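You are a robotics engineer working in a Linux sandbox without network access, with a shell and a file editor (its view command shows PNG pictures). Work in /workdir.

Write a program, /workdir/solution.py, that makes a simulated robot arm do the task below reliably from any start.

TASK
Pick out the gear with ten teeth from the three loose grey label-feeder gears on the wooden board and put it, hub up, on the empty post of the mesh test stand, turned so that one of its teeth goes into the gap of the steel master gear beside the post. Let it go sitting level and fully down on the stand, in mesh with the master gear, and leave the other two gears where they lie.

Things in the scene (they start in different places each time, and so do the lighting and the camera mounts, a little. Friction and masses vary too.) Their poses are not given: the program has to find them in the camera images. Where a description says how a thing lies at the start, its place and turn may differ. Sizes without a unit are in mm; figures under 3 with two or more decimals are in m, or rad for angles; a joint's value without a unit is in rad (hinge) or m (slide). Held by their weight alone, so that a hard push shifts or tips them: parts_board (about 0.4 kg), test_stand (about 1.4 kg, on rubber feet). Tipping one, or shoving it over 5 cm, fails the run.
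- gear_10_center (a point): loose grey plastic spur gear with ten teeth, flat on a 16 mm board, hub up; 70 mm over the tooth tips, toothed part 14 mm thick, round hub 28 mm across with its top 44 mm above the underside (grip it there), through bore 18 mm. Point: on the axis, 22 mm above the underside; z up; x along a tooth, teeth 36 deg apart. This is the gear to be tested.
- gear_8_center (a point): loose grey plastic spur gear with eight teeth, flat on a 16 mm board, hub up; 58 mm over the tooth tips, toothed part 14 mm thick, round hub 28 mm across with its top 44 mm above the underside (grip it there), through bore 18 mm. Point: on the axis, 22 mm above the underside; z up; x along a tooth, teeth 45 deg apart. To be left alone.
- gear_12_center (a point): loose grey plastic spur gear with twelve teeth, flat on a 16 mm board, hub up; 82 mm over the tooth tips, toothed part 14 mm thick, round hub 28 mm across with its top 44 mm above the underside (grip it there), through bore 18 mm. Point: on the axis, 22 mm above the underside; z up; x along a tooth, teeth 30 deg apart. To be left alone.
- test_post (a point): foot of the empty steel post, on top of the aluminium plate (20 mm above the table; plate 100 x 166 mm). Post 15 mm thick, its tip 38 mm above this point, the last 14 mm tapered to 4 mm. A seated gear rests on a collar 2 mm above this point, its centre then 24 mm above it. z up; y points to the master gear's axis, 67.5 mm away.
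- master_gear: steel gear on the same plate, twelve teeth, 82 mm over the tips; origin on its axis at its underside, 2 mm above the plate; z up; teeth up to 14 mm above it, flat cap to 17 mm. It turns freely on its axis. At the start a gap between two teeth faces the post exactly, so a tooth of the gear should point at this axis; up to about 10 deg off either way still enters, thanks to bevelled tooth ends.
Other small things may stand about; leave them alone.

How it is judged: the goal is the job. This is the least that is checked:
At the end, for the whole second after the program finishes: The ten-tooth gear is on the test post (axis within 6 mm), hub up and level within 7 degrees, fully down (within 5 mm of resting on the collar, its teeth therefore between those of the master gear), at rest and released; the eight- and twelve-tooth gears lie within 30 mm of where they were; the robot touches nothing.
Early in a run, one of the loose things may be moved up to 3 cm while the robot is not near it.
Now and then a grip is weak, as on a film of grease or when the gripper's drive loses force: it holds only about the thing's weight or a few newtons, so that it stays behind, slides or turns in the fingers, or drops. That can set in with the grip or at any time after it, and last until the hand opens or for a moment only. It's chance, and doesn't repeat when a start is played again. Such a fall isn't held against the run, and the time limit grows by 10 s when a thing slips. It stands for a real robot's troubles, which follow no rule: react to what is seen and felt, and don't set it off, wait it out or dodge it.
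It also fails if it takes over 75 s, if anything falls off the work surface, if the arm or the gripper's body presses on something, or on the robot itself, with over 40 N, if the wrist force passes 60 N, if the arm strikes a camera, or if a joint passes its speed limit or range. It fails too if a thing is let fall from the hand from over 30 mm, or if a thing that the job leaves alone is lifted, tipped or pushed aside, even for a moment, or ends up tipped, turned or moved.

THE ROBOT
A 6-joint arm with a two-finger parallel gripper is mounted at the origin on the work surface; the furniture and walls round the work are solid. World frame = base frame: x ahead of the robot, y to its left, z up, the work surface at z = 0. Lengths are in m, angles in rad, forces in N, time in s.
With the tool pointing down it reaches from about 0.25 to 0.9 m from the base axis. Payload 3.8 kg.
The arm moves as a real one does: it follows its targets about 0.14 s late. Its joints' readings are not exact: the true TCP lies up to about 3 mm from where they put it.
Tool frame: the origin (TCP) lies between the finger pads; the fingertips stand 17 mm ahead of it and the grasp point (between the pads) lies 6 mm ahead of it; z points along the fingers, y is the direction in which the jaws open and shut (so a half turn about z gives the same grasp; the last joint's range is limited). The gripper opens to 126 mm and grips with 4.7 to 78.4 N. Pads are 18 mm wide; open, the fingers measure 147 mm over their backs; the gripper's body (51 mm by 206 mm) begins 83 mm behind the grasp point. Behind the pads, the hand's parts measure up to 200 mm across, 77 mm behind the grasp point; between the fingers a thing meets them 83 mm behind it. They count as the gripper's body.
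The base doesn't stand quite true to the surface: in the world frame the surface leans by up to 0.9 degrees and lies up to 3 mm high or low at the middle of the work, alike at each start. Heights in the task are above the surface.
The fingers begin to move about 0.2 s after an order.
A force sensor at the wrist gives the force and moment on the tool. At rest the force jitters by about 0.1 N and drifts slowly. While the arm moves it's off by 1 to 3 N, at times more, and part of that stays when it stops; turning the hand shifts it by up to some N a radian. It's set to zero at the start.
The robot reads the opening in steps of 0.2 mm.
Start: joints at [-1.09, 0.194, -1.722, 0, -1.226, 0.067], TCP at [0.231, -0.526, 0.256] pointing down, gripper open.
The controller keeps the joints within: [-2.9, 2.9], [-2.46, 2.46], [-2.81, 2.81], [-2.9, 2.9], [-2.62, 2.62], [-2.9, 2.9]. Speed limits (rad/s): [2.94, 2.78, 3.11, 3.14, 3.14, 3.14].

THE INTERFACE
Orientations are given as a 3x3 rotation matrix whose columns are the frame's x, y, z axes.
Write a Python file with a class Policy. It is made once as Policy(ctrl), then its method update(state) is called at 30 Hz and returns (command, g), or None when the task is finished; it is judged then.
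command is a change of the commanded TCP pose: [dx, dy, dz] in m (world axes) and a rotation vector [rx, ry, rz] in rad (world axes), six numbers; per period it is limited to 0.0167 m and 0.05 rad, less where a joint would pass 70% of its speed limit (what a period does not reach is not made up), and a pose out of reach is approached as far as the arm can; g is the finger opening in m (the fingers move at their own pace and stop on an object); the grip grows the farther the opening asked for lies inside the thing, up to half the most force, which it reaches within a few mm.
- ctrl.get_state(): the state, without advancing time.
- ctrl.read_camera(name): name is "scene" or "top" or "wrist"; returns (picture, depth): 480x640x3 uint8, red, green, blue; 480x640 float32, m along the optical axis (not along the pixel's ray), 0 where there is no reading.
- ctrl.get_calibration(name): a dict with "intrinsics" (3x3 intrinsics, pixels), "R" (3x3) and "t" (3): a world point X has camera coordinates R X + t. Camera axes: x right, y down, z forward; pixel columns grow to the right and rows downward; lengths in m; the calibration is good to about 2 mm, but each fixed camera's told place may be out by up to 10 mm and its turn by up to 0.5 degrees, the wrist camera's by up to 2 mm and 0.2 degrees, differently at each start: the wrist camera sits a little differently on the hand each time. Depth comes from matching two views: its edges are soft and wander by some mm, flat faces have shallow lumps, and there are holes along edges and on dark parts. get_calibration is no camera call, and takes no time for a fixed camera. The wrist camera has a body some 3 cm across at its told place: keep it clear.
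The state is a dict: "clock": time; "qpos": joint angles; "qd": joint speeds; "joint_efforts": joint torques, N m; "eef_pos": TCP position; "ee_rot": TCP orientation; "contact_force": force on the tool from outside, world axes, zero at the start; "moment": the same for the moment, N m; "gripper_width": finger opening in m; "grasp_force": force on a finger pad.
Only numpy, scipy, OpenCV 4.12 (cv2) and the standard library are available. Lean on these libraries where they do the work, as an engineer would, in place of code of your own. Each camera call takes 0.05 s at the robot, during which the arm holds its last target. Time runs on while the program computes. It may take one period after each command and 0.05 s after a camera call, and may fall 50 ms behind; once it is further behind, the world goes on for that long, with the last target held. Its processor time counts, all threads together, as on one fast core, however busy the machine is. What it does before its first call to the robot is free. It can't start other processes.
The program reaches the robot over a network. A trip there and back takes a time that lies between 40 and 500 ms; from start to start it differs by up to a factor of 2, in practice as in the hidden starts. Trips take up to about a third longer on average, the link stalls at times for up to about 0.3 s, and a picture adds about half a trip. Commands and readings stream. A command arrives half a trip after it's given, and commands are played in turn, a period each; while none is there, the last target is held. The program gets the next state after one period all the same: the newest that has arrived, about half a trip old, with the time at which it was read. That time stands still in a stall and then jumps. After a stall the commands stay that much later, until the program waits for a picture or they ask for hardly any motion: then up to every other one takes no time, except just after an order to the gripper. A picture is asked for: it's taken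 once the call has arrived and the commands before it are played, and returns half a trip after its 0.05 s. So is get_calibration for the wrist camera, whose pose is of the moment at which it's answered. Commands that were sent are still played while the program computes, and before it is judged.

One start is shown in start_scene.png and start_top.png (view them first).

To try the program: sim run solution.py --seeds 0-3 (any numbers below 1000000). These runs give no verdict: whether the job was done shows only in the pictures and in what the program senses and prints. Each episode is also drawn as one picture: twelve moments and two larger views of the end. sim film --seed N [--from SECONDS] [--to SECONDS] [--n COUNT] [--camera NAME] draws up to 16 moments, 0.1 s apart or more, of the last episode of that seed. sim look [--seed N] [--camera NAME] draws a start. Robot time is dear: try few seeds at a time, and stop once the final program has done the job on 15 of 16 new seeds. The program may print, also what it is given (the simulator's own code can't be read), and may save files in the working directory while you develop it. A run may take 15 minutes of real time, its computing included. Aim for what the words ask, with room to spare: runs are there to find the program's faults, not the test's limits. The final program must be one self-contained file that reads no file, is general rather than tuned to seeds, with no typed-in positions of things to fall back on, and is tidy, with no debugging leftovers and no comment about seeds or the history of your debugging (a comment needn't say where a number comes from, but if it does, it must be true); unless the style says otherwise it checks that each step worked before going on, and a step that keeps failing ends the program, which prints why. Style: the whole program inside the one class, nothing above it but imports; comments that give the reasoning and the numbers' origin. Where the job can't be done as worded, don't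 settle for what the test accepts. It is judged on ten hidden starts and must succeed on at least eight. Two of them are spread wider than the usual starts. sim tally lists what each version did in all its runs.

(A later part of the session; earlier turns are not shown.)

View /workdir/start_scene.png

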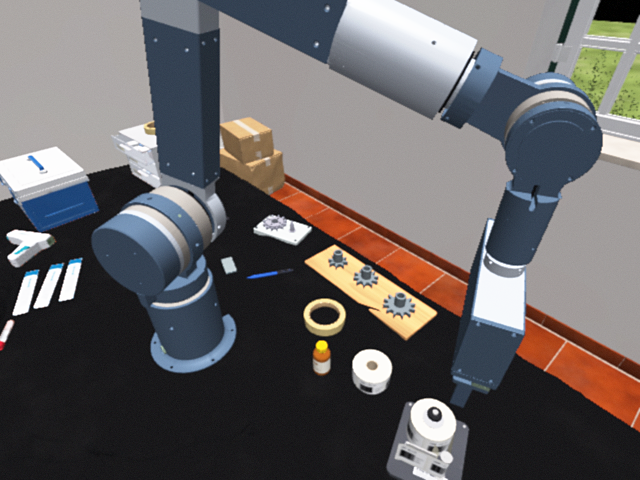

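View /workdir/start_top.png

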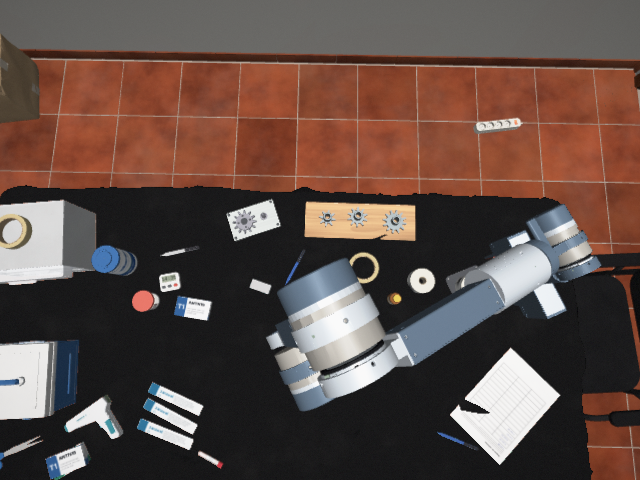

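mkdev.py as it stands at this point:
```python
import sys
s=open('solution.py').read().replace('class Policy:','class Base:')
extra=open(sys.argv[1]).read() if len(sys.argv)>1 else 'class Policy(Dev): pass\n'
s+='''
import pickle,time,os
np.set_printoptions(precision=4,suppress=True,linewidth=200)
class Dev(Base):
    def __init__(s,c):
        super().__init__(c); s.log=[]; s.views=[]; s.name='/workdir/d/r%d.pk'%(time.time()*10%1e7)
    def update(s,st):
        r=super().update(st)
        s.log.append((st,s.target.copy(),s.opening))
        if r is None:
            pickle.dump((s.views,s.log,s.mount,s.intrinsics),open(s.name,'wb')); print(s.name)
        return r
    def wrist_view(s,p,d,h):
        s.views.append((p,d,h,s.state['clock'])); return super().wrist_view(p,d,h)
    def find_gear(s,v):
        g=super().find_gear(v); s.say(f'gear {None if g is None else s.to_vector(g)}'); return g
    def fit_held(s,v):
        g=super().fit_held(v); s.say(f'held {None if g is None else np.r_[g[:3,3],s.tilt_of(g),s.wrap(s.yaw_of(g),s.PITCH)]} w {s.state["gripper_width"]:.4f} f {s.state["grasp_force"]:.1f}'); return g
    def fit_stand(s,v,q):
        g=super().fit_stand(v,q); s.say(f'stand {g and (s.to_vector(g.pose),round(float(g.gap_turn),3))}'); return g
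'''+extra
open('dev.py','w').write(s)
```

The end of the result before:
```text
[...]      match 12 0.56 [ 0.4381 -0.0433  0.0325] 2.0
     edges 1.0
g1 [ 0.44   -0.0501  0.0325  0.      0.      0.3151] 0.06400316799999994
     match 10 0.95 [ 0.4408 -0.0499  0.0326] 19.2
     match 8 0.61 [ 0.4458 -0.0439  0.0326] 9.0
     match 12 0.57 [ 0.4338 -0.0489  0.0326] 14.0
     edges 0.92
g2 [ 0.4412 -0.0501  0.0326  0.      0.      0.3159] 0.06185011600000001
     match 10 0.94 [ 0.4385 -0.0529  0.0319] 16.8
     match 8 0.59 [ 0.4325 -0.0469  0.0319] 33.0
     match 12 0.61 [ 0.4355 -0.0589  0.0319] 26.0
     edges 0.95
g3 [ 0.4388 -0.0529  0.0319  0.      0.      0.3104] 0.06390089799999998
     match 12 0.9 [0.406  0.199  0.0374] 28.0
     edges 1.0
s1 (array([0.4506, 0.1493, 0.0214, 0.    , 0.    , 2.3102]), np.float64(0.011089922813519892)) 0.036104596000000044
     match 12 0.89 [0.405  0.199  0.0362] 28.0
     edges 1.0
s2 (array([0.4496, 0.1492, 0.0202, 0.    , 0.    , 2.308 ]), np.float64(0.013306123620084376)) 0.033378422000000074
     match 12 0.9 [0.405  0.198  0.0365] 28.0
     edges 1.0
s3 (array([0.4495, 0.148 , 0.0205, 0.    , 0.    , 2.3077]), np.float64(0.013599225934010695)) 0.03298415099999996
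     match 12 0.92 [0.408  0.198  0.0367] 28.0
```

```bash
cd /workdir; sim run dev.py --seeds 1; cat > lg.py <<'E'
import pickle,sys,numpy as np,cv2
np.set_printoptions(precision=1,suppress=True,linewidth=200)
V,L,M,K=pickle.load(open(sys.argv[1],'rb'))
r=[cv2.putText(np.ascontiguousarray(v[0][:380,:,::-1]),'%.1f'%v[3],(5,25),0,1,(0,255,0),2) for v in V]
while len(r)%3:r.append(r[0]*0)
cv2.imwrite('m.png',np.vstack([np.hstack(r[i:i+3]) for i in range(0,len(r),3)]))
if len(sys.argv)>2:
  for st,t,g in L[::int(sys.argv[4]) if len(sys.argv)>4 else 3]:
    if float(sys.argv[2])<st['clock']<float(sys.argv[3]): print('%.2f'%st['clock'],t[:3]*1e3,(st['eef_pos']-t[:3])*1e3,st['contact_force'],'%.1f %.1f %.1f  qd %.3f'%(g*1e3,st['gripper_width']*1e3,st['grasp_force'],abs(st['qd']).max()))
E
```

```text
seed 1: ran (30.17 s, 0.56 s of it while the program computed)
  peaks (forces smoothed over 0.04 s; joint_speed as a share of its limit): {'wrist_N': 6.78, 'joint_speed': 0.23}
  printed:
      5.1 s  stand (array([0.4507, 0.1472, 0.0206, 0.    , 0.    , 2.309 ]), 0.012)
      7.8 s  gear [ 0.4418 -0.0535  0.0328  0.      0.      0.3126]
     15.2 s  held [ 0.0007  0.0005 -0.0231  0.001   0.0358] w 0.0275 f 39.2
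     18.6 s  held [-0.0004  0.0007 -0.0231  0.0009  0.0238] w 0.0275 f 39.2
     18.6 s  stand (array([0.451 , 0.1468, 0.0206, 0.    , 0.    , 2.3083]), 0.013)
     28.5 s  gear [0.4518 0.146  0.0366 0.     0.     0.3757]
     28.5 s  stand (array([0.4525, 0.1461, 0.0209, 0.    , 0.    , 2.3089]), 0.012)
     28.5 s  gear 0.7 mm off the post's axis, -0.3 mm above the seat, tooth -2.8 deg off the line to the master gear
     28.5 s  done: the gear is seated and in mesh
    /workdir/d/r2213501.pk
seed 1 drawn, picture: /workdir/pics/film_3_1.png
1 run
```

```bash
cd /workdir; python3 lg.py d/r2213501.pk 9 28 4
```

View /workdir/m.png

View /workdir/pics/film_3_1.png

```text
9.68 [441.7 -53.8  95.4] [ 0.  -0.   0.2] [-0.9  1.2 -0. ] 56.0 55.9 0.0  qd 0.003
9.83 [441.3 -53.5  91.2] [ 0.4 -0.4  4.4] [-0.9  1.1 -0. ] 56.0 55.9 0.0  qd 0.004
9.97 [440.8 -52.8  84.5] [ 0.9 -1.  11.1] [-1.  1. -0.] 56.0 55.9 0.0  qd 0.004
10.10 [440.7 -52.7  83.1] [ 1.  -1.1 12.5] [-1.1  1.1 -0.2] 56.0 55.9 0.0  qd 0.005
10.22 [440.7 -52.7  83.1] [ 1.2 -1.1 11.9] [-0.9  1.   0.5] 56.0 55.9 0.0  qd 0.063
10.34 [440.7 -52.7  83.1] [ 1.1 -1.1  8.4] [-0.2  0.7  0.4] 56.0 55.9 0.0  qd 0.110
10.50 [440.7 -52.7  83.1] [-0.7 -1.1  1.3] [-0.6  1.1 -0.2] 56.0 55.9 0.0  qd 0.051
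10.63 [440.7 -52.7  81.9] [-0.9 -1.1  0.9] [-0.7  1.2 -0.3] 56.0 55.9 0.0  qd 0.010
10.72 [440.7 -52.7  77.1] [-0.7 -1.1  5.7] [-0.9  1.1 -0.2] 56.0 55.9 0.0  qd 0.005
10.90 [440.7 -52.7  72.3] [-0.6 -0.9 10.5] [-0.8  1.2  0.3] 56.0 55.9 0.0  qd 0.012
11.03 [440.7 -52.7  70.7] [-0.6 -0.5 12. ] [-0.8  1.2  0.1] 56.0 55.9 0.0  qd 0.006
11.17 [440.7 -52.7  69.1] [ 1.  -0.4 12. ] [-0.6  0.9  0.4] 56.0 55.9 0.0  qd 0.073
11.30 [440.7 -52.7  64.7] [ 0.1 -0.4 11. ] [-1.3  1.5  0.1] 56.0 55.9 0.0  qd 0.082
11.43 [440.7 -52.7  59.9] [-0.8 -0.4 11.3] [-0.8  1.2 -0.6] 56.0 55.9 0.0  qd 0.041
11.54 [440.7 -52.7  58.2] [-0.7 -0.4 12. ] [-1.1  1.   0.2] 56.0 55.9 0.0  qd 0.018
11.64 [440.7 -52.7  58. ] [ 0.  -0.1 12. ] [-1.   0.9  0.2] 56.0 55.9 0.0  qd 0.042
11.82 [440.7 -52.7  56.1] [ 0.  -0.   8.9] [-0.8  1.3  0.2] 56.0 55.9 0.0  qd 0.081
11.92 [440.7 -52.7  55.1] [-0.5  0.   5.9] [-1.   1.4  0.1] 56.0 55.9 0.0  qd 0.074
12.09 [440.7 -52.7  55.1] [-0.9  0.   2.6] [-0.7  1.  -0.1] 56.0 55.9 0.0  qd 0.013
12.23 [440.7 -52.7  55.1] [ 0.1 -0.   2. ] [-1.   1.3  0.2] 56.0 55.9 0.0  qd 0.023
12.36 [440.7 -52.7  55.1] [ 0.1 -0.   1.2] [-0.8  1.2  0.3] 56.0 55.9 0.0  qd 0.021
12.48 [440.7 -52.7  55.1] [-0.5  0.   0.1] [-1.3  1.2  0.3] 26.0 55.9 0.0  qd 0.012
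12.62 [440.7 -52.7  55.1] [-0.7  0.  -0.3] [-1.   1.2  0.3] 26.0 55.9 0.0  qd 0.003
12.75 [440.7 -52.7  55.1] [-0.6  0.  -0.3] [-1.1  1.2  0.3] 26.0 55.9 0.0  qd 0.003
12.90 [440.7 -52.7  55.1] [-0.6  0.  -0.3] [-0.9  1.3  0.4] 26.0 55.9 0.0  qd 0.002
13.01 [440.7 -52.7  55.1] [-0.6  0.  -0.3] [-1.1  1.1  0.3] 26.0 55.9 0.0  qd 0.002
13.14 [440.7 -52.7  55.1] [-0.7  0.3 -0.3] [-1.   1.6  0.6] 26.0 35.3 0.0  qd 0.021
13.29 [440.7 -52.7  55.1] [-0.7  0.3 -0.3] [-1.1  1.2  0.9] 26.0 27.5 39.2  qd 0.005
13.43 [440.7 -52.7  55.1] [-0.7  0.3 -0.3] [-0.9  1.2  0.7] 26.0 27.5 39.2  qd 0.002
13.57 [440.7 -52.7  55.3] [-0.7  0.4 -0.5] [-1.   1.2  0.9] 26.0 27.5 39.2  qd 0.003
13.70 [440.7 -52.7  59.6] [-0.7  0.3 -4.9] [-1.1  1.2  0.8] 26.0 27.5 39.2  qd 0.002
13.83 [440.7 -52.7  70.1] [ -0.7   0.3 -15.4] [-0.9  1.1  0.8] 26.0 27.5 39.2  qd 0.003
13.94 [440.7 -52.7  76.4] [ -0.7   0.3 -21.7] [-0.9  1.2  0.7] 26.0 27.5 39.2  qd 0.003
14.03 [440.7 -52.7  77.1] [ -0.7   0.4 -22.3] [-0.9  1.4  0.8] 26.0 27.5 39.2  qd 0.002
14.19 [440.7 -52.7  77.1] [ -2.6   0.4 -20.7] [-0.2  0.7 -0.9] 26.0 27.5 39.2  qd 0.192
14.30 [440.7 -52.7  77.1] [ -4.4   0.5 -13. ] [-1.4  1.1 -1.4] 26.0 27.5 39.2  qd 0.175
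14.49 [440.7 -52.7  77.1] [ 0.2  0.3 -0.6] [-0.7  1.4 -0.9] 26.0 27.5 39.2  qd 0.039
14.62 [440.2 -52.4  77. ] [ 0.3 -0.  -0. ] [-0.8  1.3 -1.3] 26.0 27.5 39.2  qd 0.012
15.32 [440.2 -52.4  81.2] [-0.  -0.  -4.2] [-0.8  1.2 -1.3] 26.0 27.5 39.2  qd 0.004
15.49 [440.2 -52.4  96.2] [  0.2  -0.  -19.1] [-0.9  1.1 -1.3] 26.0 27.5 39.2  qd 0.008
15.63 [440.2 -52.4 114.4] [  0.7  -0.  -37. ] [-1.   1.1 -1.6] 26.0 27.5 39.2  qd 0.002
15.74 [440.2 -52.4 124. ] [  0.3  -0.  -46.6] [-1.   1.6 -1.6] 26.0 27.5 39.2  qd 0.050
15.90 [440.2 -52.3 125. ] [ -1.5  -0.  -45.3] [-1.  1. -3.] 26.0 27.5 39.2  qd 0.155
16.01 [440.6 -45.1 125. ] [ -2.   -7.2 -35.1] [-0.8  0.3 -2. ] 26.0 27.5 39.2  qd 0.277
16.14 [442.1 -19.  125. ] [ -1.3 -33.3 -15.4] [-1.8  0.9 -1.2] 26.0 27.5 39.2  qd 0.275
16.30 [444.   14.1 125. ] [ -1.6 -66.5  -0.3] [-0.8  1.7 -0.4] 26.0 27.5 39.2  qd 0.089
16.44 [445.9  47.3 125. ] [ -4.7 -99.9   0.9] [-0.9  0.4 -1.2] 26.0 27.5 39.2  qd 0.080
16.56 [447.8  80.5 125. ] [  -5.9 -125.4    0.9] [-1.1 -0.7 -2.3] 26.0 27.5 39.2  qd 0.301
16.71 [449.7 113.7 125. ] [  -5.8 -128.7    0.9] [-1.   0.8 -1.6] 26.0 27.5 39.2  qd 0.539
16.78 [451.2 139.7 125. ] [  -7.1 -136.3    0.9] [-1.4  1.6 -1.9] 26.0 27.5 39.2  qd 0.559
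16.97 [451.6 146.9 125. ] [ -4.5 -97.3   2.9] [-1.3 -0.   0.9] 26.0 27.5 39.2  qd 0.541
17.11 [451.6 147.  124.5] [ -2.3 -62.    3.5] [-1.1  1.2 -1.4] 26.0 27.5 39.2  qd 0.518
17.21 [451.6 147.  119.3] [ -0.8 -37.4   8.7] [-1.5  2.1 -2.3] 26.0 27.5 39.2  qd 0.476
17.36 [451.6 147.  112.9] [ 0.9 -9.1 15.1] [-0.7  1.5 -2.2] 26.0 27.5 39.2  qd 0.233
17.48 [451.6 147.  111.6] [ 0.9 -1.6 15.3] [-0.7  1.7 -1.1] 26.0 27.5 39.2  qd 0.051
17.64 [451.6 147.  111.6] [-0.1 -1.4 12.9] [-1.1  1.1 -1.2] 26.0 27.5 39.2  qd 0.039
17.73 [451.6 147.  111.6] [ 0.1 -1.3 10.5] [-1.1  1.5 -0.8] 26.0 27.5 39.2  qd 0.126
17.91 [451.6 147.  111.6] [ 2.3 -0.4  3.4] [-0.5  1.3 -1.5] 26.0 27.5 39.2  qd 0.059
18.04 [451.6 147.  111.6] [ 0.7 -1.1  0.4] [-1.2  1.3 -1.5] 26.0 27.5 39.2  qd 0.020
18.79 [451.6 146.6 109.9] [ 0.  -0.2  1.4] [-1.   0.9 -1.2] 26.0 27.5 39.2  qd 0.003
18.89 [451.4 147.2 104.4] [ 0.2 -0.7  7. ] [-1.   0.9 -1.2] 26.0 27.5 39.2  qd 0.002
19.06 [451.3 147.5 101.8] [ 0.3 -1.   9.5] [-1.   1.  -1.1] 26.0 27.5 39.2  qd 0.002
19.16 [451.3 147.5 101.8] [ 0.4 -1.   9.5] [-1.2  0.8 -1.1] 26.0 27.5 39.2  qd 0.013
19.32 [451.3 147.5 101.8] [ 1.4 -0.6  7.7] [-0.7  0.6 -0.7] 26.0 27.5 39.2  qd 0.082
19.46 [451.3 147.5 101.8] [ 0.3 -0.4  2.3] [-0.7  0.7 -1.4] 26.0 27.5 39.2  qd 0.057
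19.55 [451.3 147.5 101.8] [-0.3 -0.3  0.3] [-1.1  1.  -1.7] 26.0 27.5 39.2  qd 0.019
19.73 [451.3 147.5  99.8] [-0.1 -0.2  2. ] [-1.1  1.1 -1.2] 26.0 27.5 39.2  qd 0.004
19.86 [451.3 147.5  97.8] [-0.1 -0.1  4. ] [-0.9  1.  -1.1] 26.0 27.5 39.2  qd 0.002
19.93 [451.3 147.5  96.8] [-0.1 -0.1  5. ] [-1.   1.  -1.5] 26.0 27.5 39.2  qd 0.004
20.12 [451.3 147.5  96.7] [0.4 0.1 5. ] [-1.   1.4 -0.8] 26.0 27.5 39.2  qd 0.041
20.26 [451.3 147.5  95.4] [0.9 0.3 5. ] [-1.   1.2 -1.1] 26.0 27.5 39.2  qd 0.025
20.39 [451.3 147.5  93.7] [0.4 0.1 4.5] [-0.8  0.9 -1.1] 26.0 27.5 39.2  qd 0.027
20.52 [451.3 147.5  91.9] [-0.1 -0.2  5. ] [-1.1  1.1 -1.3] 26.0 27.5 39.2  qd 0.008
20.63 [451.3 147.5  91.7] [ 0.2 -0.   5. ] [-0.9  0.8 -1. ] 26.0 27.5 39.2  qd 0.019
20.77 [451.3 147.5  90.8] [0.6 0.2 5. ] [-0.8  1.1 -0.8] 26.0 27.5 39.2  qd 0.028
20.92 [451.3 147.5  88.8] [ 0.  -0.1  4.7] [-1.3  0.7 -1.5] 26.0 27.5 39.2  qd 0.030
21.05 [451.3 147.5  87. ] [-0.2 -0.2  5. ] [-0.9  1.  -1.2] 26.0 27.5 39.2  qd 0.010
21.19 [451.3 147.5  86.6] [ 0.1 -0.   5. ] [-0.9  1.1 -1.2] 26.0 27.5 39.2  qd 0.019
21.29 [451.3 147.5  86. ] [0.6 0.2 5. ] [-0.5  1.3 -0.9] 26.0 27.5 39.2  qd 0.033
21.44 [451.3 147.5  84.1] [-0.  -0.1  4.8] [-1.1  0.9 -1.1] 26.0 27.5 39.2  qd 0.027
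21.58 [451.3 147.5  82.2] [-0.1 -0.1  5. ] [-0.9  1.  -1.2] 26.0 27.5 39.2  qd 0.015
21.71 [451.3 147.5  81.7] [ 0.  -0.1  5. ] [-1.1  1.1 -0.9] 26.0 27.5 39.2  qd 0.009
21.80 [451.3 147.5  81.3] [ 0.2 -0.   5. ] [-0.9  1.2 -0.7] 26.0 27.5 39.2  qd 0.021
21.99 [451.3 147.5  79.3] [0.1 0.  4.5] [-0.9  0.4 -1. ] 26.0 27.5 39.2  qd 0.029
22.12 [451.3 147.5  77.3] [-0.3  0.2  4.8] [-0.9  1.1 -1.4] 26.0 27.5 39.2  qd 0.014
22.26 [451.3 147.5  76.7] [-0.1  0.2  5. ] [-0.7  1.3 -1.1] 26.0 27.5 39.2  qd 0.005
22.38 [451.3 147.5  76.5] [0.2 0.4 5. ] [-1.1  0.7 -0.9] 26.0 27.5 39.2  qd 0.023
22.52 [451.3 147.5  74.8] [0.1 0.3 4.7] [-1.1  0.8 -0.9] 26.0 27.5 39.2  qd 0.029
22.66 [451.3 147.5  72.8] [-0.4  0.1  4.5] [-0.9  0.9 -1. ] 26.0 27.5 39.2  qd 0.023
22.78 [451.3 147.5  71.6] [-0.3  0.2  5. ] [-1.   1.2 -1. ] 26.0 27.5 39.2  qd 0.004
22.90 [451.3 147.5  71.4] [0.1 0.3 5. ] [-0.7  1.2 -0.8] 26.0 27.5 39.2  qd 0.020
23.06 [451.3 147.5  69.9] [0.3 0.4 4.6] [-1.1  1.3 -1.1] 26.0 27.5 39.2  qd 0.034
23.18 [451.3 147.5  67.9] [-0.3  0.1  4.5] [-0.8  1.  -1.2] 26.0 27.5 39.2  qd 0.022
23.32 [451.3 147.5  66.6] [-0.3  0.2  5. ] [-1.1  1.1 -1.2] 26.0 27.5 39.2  qd 0.006
23.43 [451.3 147.5  66.4] [-0.   0.3  5. ] [-1.   1.3 -1. ] 26.0 27.5 39.2  qd 0.020
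23.57 [451.3 147.5  65.3] [0.4 0.4 5. ] [-0.8  1.2 -0.8] 26.0 27.5 39.2  qd 0.027
23.70 [451.3 147.5  63.3] [-0.1  0.2  4.9] [-0.9  1.3 -1.4] 26.0 27.5 39.2  qd 0.027
23.86 [451.3 147.5  61.5] [-0.4  0.1  5. ] [-1.1  1.1 -1.2] 26.0 27.5 39.2  qd 0.009
23.99 [451.3 147.5  61.3] [-0.1  0.2  5. ] [-0.7  1.4 -1.1] 26.0 27.5 39.2  qd 0.012
24.07 [451.3 147.5  60.9] [0.1 0.3 5. ] [-0.9  1.2 -1.2] 26.0 27.5 39.2  qd 0.023
24.26 [451.3 147.5  59.6] [0.  0.3 3.6] [-0.8  1.  -0.8] 26.0 27.5 39.2  qd 0.029
24.32 [451.3 147.5  59.6] [-0.3  0.2  2.5] [-0.8  0.9 -1.1] 26.0 27.5 39.2  qd 0.023
24.51 [451.3 147.5  58.8] [-0.3  0.2  2.4] [-0.8  1.2 -1.3] 26.0 27.5 39.2  qd 0.007
24.66 [451.3 147.5  58.8] [0.2 0.3 1.9] [-0.9  1.2 -1.5] 26.0 27.5 39.2  qd 0.018
24.78 [451.3 147.5  58.8] [0.1 0.3 1.2] [-0.9  1.4 -1.4] 26.0 27.5 39.2  qd 0.007
24.91 [451.3 147.5  58.8] [0.3 0.4 0.9] [-0.8  1.1 -1.1] 26.0 27.5 39.2  qd 0.011
25.06 [451.3 147.5  58.8] [0.  0.3 0.4] [-0.9  0.8  6.6] 56.0 27.5 39.2  qd 0.002
25.14 [451.3 147.5  58.8] [0.  0.3 0.4] [-0.8  0.6  6.9] 56.0 27.5 39.2  qd 0.003
25.28 [451.3 147.5  58.8] [0.  0.3 0.4] [-0.5  0.6  6.8] 56.0 27.5 39.2  qd 0.002
25.45 [451.3 147.5  58.8] [0.  0.3 0.4] [-0.7  0.5  6.9] 56.0 27.5 39.2  qd 0.003
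25.58 [451.3 147.5  58.8] [-0.   0.3  0.4] [-0.3  1.4  0.5] 56.0 36.8 0.0  qd 0.002
25.72 [451.3 147.5  59.6] [-0.1  0.2 -0.6] [-0.7  1.4  0.1] 56.0 54.4 0.0  qd 0.003
25.86 [451.3 147.5  68.4] [-0.1  0.2 -9.3] [-0.9  1.2  0. ] 56.0 55.9 0.0  qd 0.003
25.94 [451.4 147.5  84.1] [ -0.1   0.2 -25.1] [-0.8  1.2  0.3] 56.0 55.9 0.0  qd 0.003
26.08 [451.4 147.5  92.9] [ -0.1   0.2 -33.8] [-0.9  1.1  0.2] 56.0 55.9 0.0  qd 0.004
26.23 [451.4 147.5  93.8] [  0.1  -0.1 -34.7] [-0.8  1.   0.1] 110.0 55.9 0.0  qd 0.003
26.38 [451.4 147.5  96.8] [ -4.4  -2.  -31.8] [-1.9  1.  -1.3] 110.0 55.9 0.0  qd 0.263
26.51 [451.4 147.5 103.3] [ -3.3  -1.5 -22.5] [-1.4  1.3 -0.5] 110.0 55.9 0.0  qd 0.217
26.61 [451.4 147.5 105. ] [  0.2  -0.  -13.7] [-0.7  1.5  0.2] 110.0 55.9 0.0  qd 0.100
26.77 [453.9 144.7 106.7] [ -2.5   2.7 -12.2] [-1.1  0.9  0.1] 110.0 56.3 0.0  qd 0.043
26.80 [468.1 129.1 116.5] [-17.   18.2 -21.9] [-1.2  0.8  0.1] 110.0 58.5 0.0  qd 0.043
27.04 [487.1 108.2 129.5] [-35.6  39.3 -26.6] [-1.1  1.5  0.8] 110.0 105.3 0.0  qd 0.059
27.19 [494.7  99.8 134.8] [-42.7  47.9 -29.2] [-1.   1.1  0. ] 110.0 109.9 0.0  qd 0.013
27.32 [495.1  99.4 135. ] [-43.5  48.1 -29.2] [-1.3  1.4 -0.5] 110.0 110.1 0.0  qd 0.101
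27.42 [495.1  99.4 135. ] [-40.6  45.1 -26.4] [-2.   2.3 -0.2] 110.0 110.1 0.0  qd 0.300
27.59 [495.1  99.4 135. ] [-18.   23.3  -9.1] [-0.3  1.3  0.2] 110.0 110.1 0.0  qd 0.457
27.73 [495.1  99.4 135. ] [-1.2  7.5  2.7] [0.2 0.5 0.5] 110.0 110.1 0.0  qd 0.208
27.86 [495.1  99.4 135. ] [1.2 1.6 3. ] [-1.1  0.9 -0.2] 110.0 110.1 0.0  qd 0.044
27.98 [495.1  99.4 135. ] [0.4 1.  1.5] [-1.   1.2 -0. ] 110.0 110.1 0.0  qd 0.021
```

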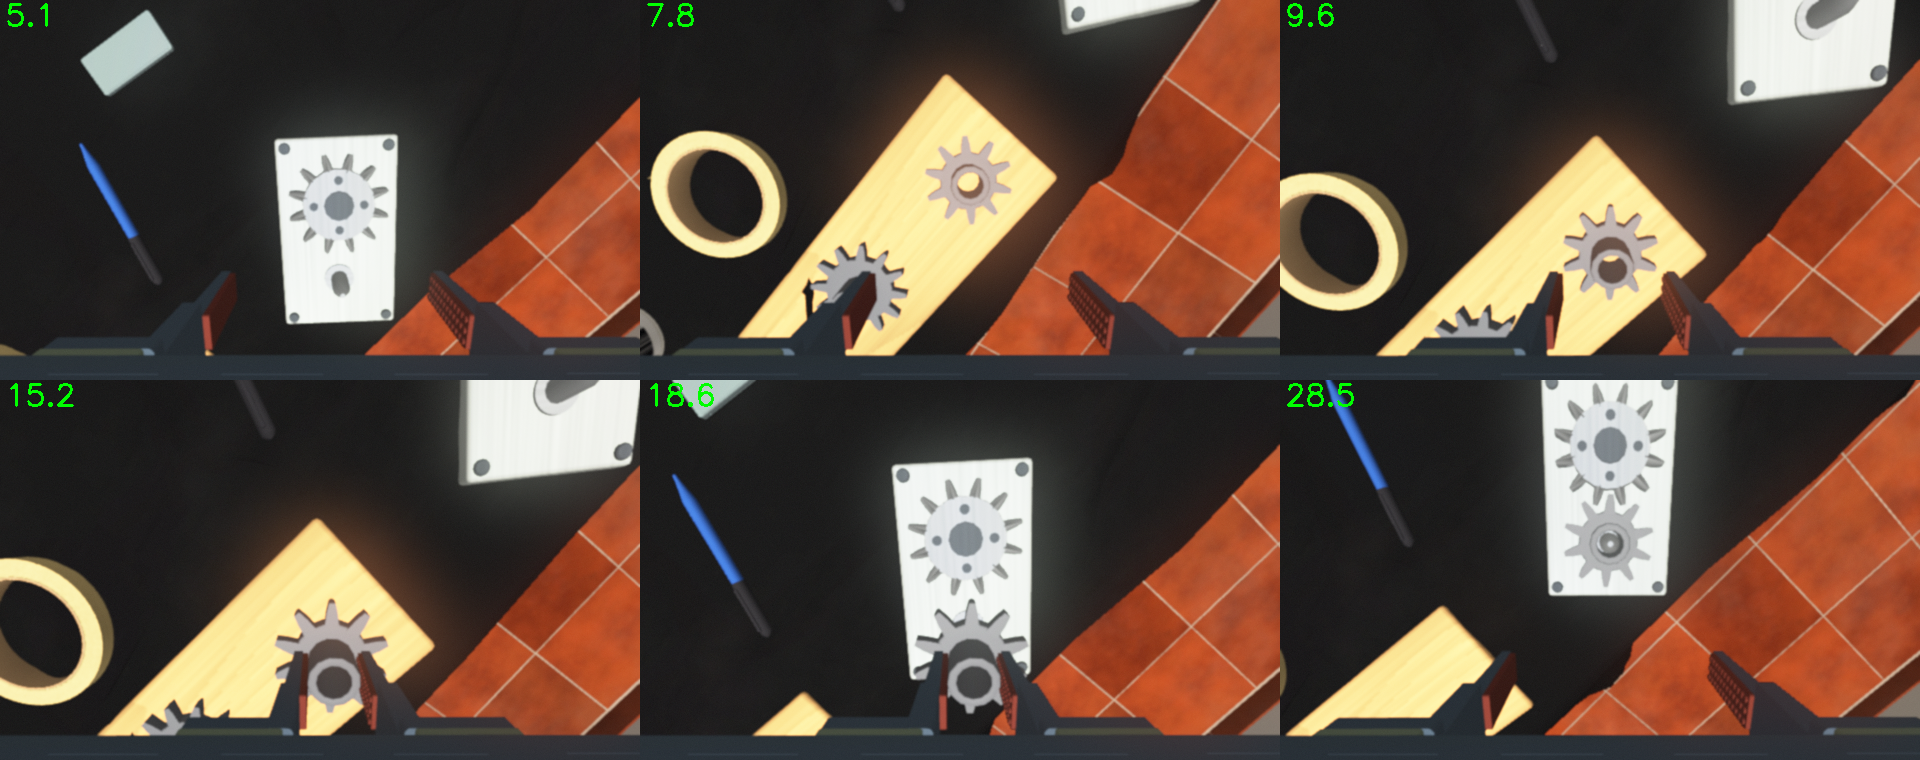

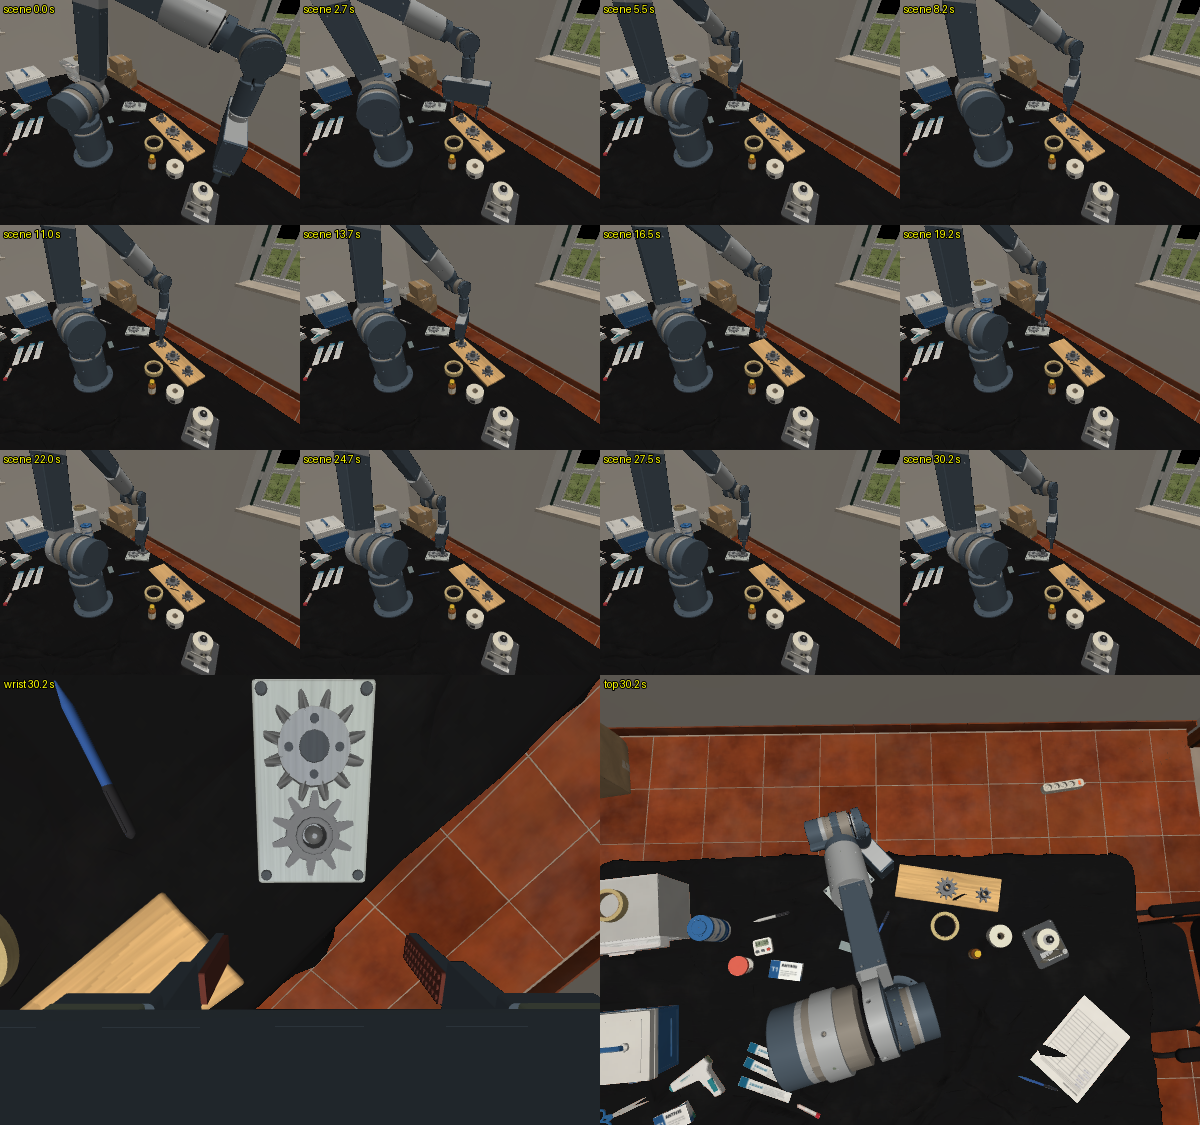

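```bash
cd /workdir; cat > x1.py <<'E'
class Policy(Dev):
    def grip(s):
        for g in (.0284,.028,.0276,.0272,.0268,.0264,.026,.0268,.0272):
            s.opening=g; yield from s.pause(1.2 if g>.0283 else .8)
            print(g,s.state['gripper_width'],s.state['grasp_force'])
        z0=s.target[2]
        for i in range(12):
            yield s.step_to(s.target-[0,0,.0004,0,0,0]); yield from s.pause(.6)
            print('%.1f %.1f'%(1e3*(z0-s.target[2]),1e3*(z0-s.state['eef_pos'][2])),s.state['contact_force'],s.state['grasp_force'])
            if s.state['contact_force'][2]>42:break
        raise RuntimeError('probe end')
E
python3 mkdev.py x1.py; sim run dev.py --seeds 2
```

```text
seed 2: ran (29.17 s, 0.31 s of it while the program computed)
  peaks (forces smoothed over 0.04 s; joint_speed as a share of its limit): {'wrist_N': 34.49, 'joint_speed': 0.3}
  printed:
      4.6 s  stand (array([0.4129, 0.279 , 0.0166, 0.    , 0.    , 1.3663]), 0.013)
      7.9 s  gear [ 0.4116 -0.159   0.0304  0.      0.      0.027 ]
    0.0284 0.02838 0.22214047639863566
    0.028 0.02795 1.5923974761972204
    0.0276 0.027735 6.934570055454969
    0.0272 0.02752 14.290611353957843
    0.0268 0.027305 23.03068836588409
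    0.0264 0.02709 33.05085258249164
    0.026 0.02709 39.192731348157395
    0.0268 0.027305 22.983016164530454
    0.0272 0.02752 14.233598320456418
    0.4 -0.0 [-0.6285  0.193   0.0687] 14.22995919168638
    0.8 0.1 [-2.2845  1.7107 14.9421] 14.228228467745794
    1.2 0.2 [-3.9507  2.6494 30.1242] 14.240904311482154
    1.6 0.2 [-4.021   2.4794 30.1618] 14.240742693218635
    2.0 0.8 [-4.3947  1.3816 31.0464] 14.236106479220325
    2.4 0.8 [-6.2992  2.2843 31.8251] 14.252286173868924
    2.8 1.5 [-6.2025  2.2008 32.7241] 14.272888246632647
    3.2 1.5 [-6.2321  2.0334 33.0261] 14.268778719342663
    3.6 2.3 [-5.9659  1.8564 30.2445] 14.285605348923127
    4.0 2.3 [-7.471  2.071 28.125] 14.30441943142796
    4.4 2.9 [-7.0807  2.2035 32.1261] 14.317157173063606
    4.8 3.0 [-8.0059  2.2831 33.8588] 14.34003777540056
    Stopped: probe end
    /workdir/d/r2214041.pk
seed 2 drawn, picture: /workdir/pics/film_4_2.png
1 run
```

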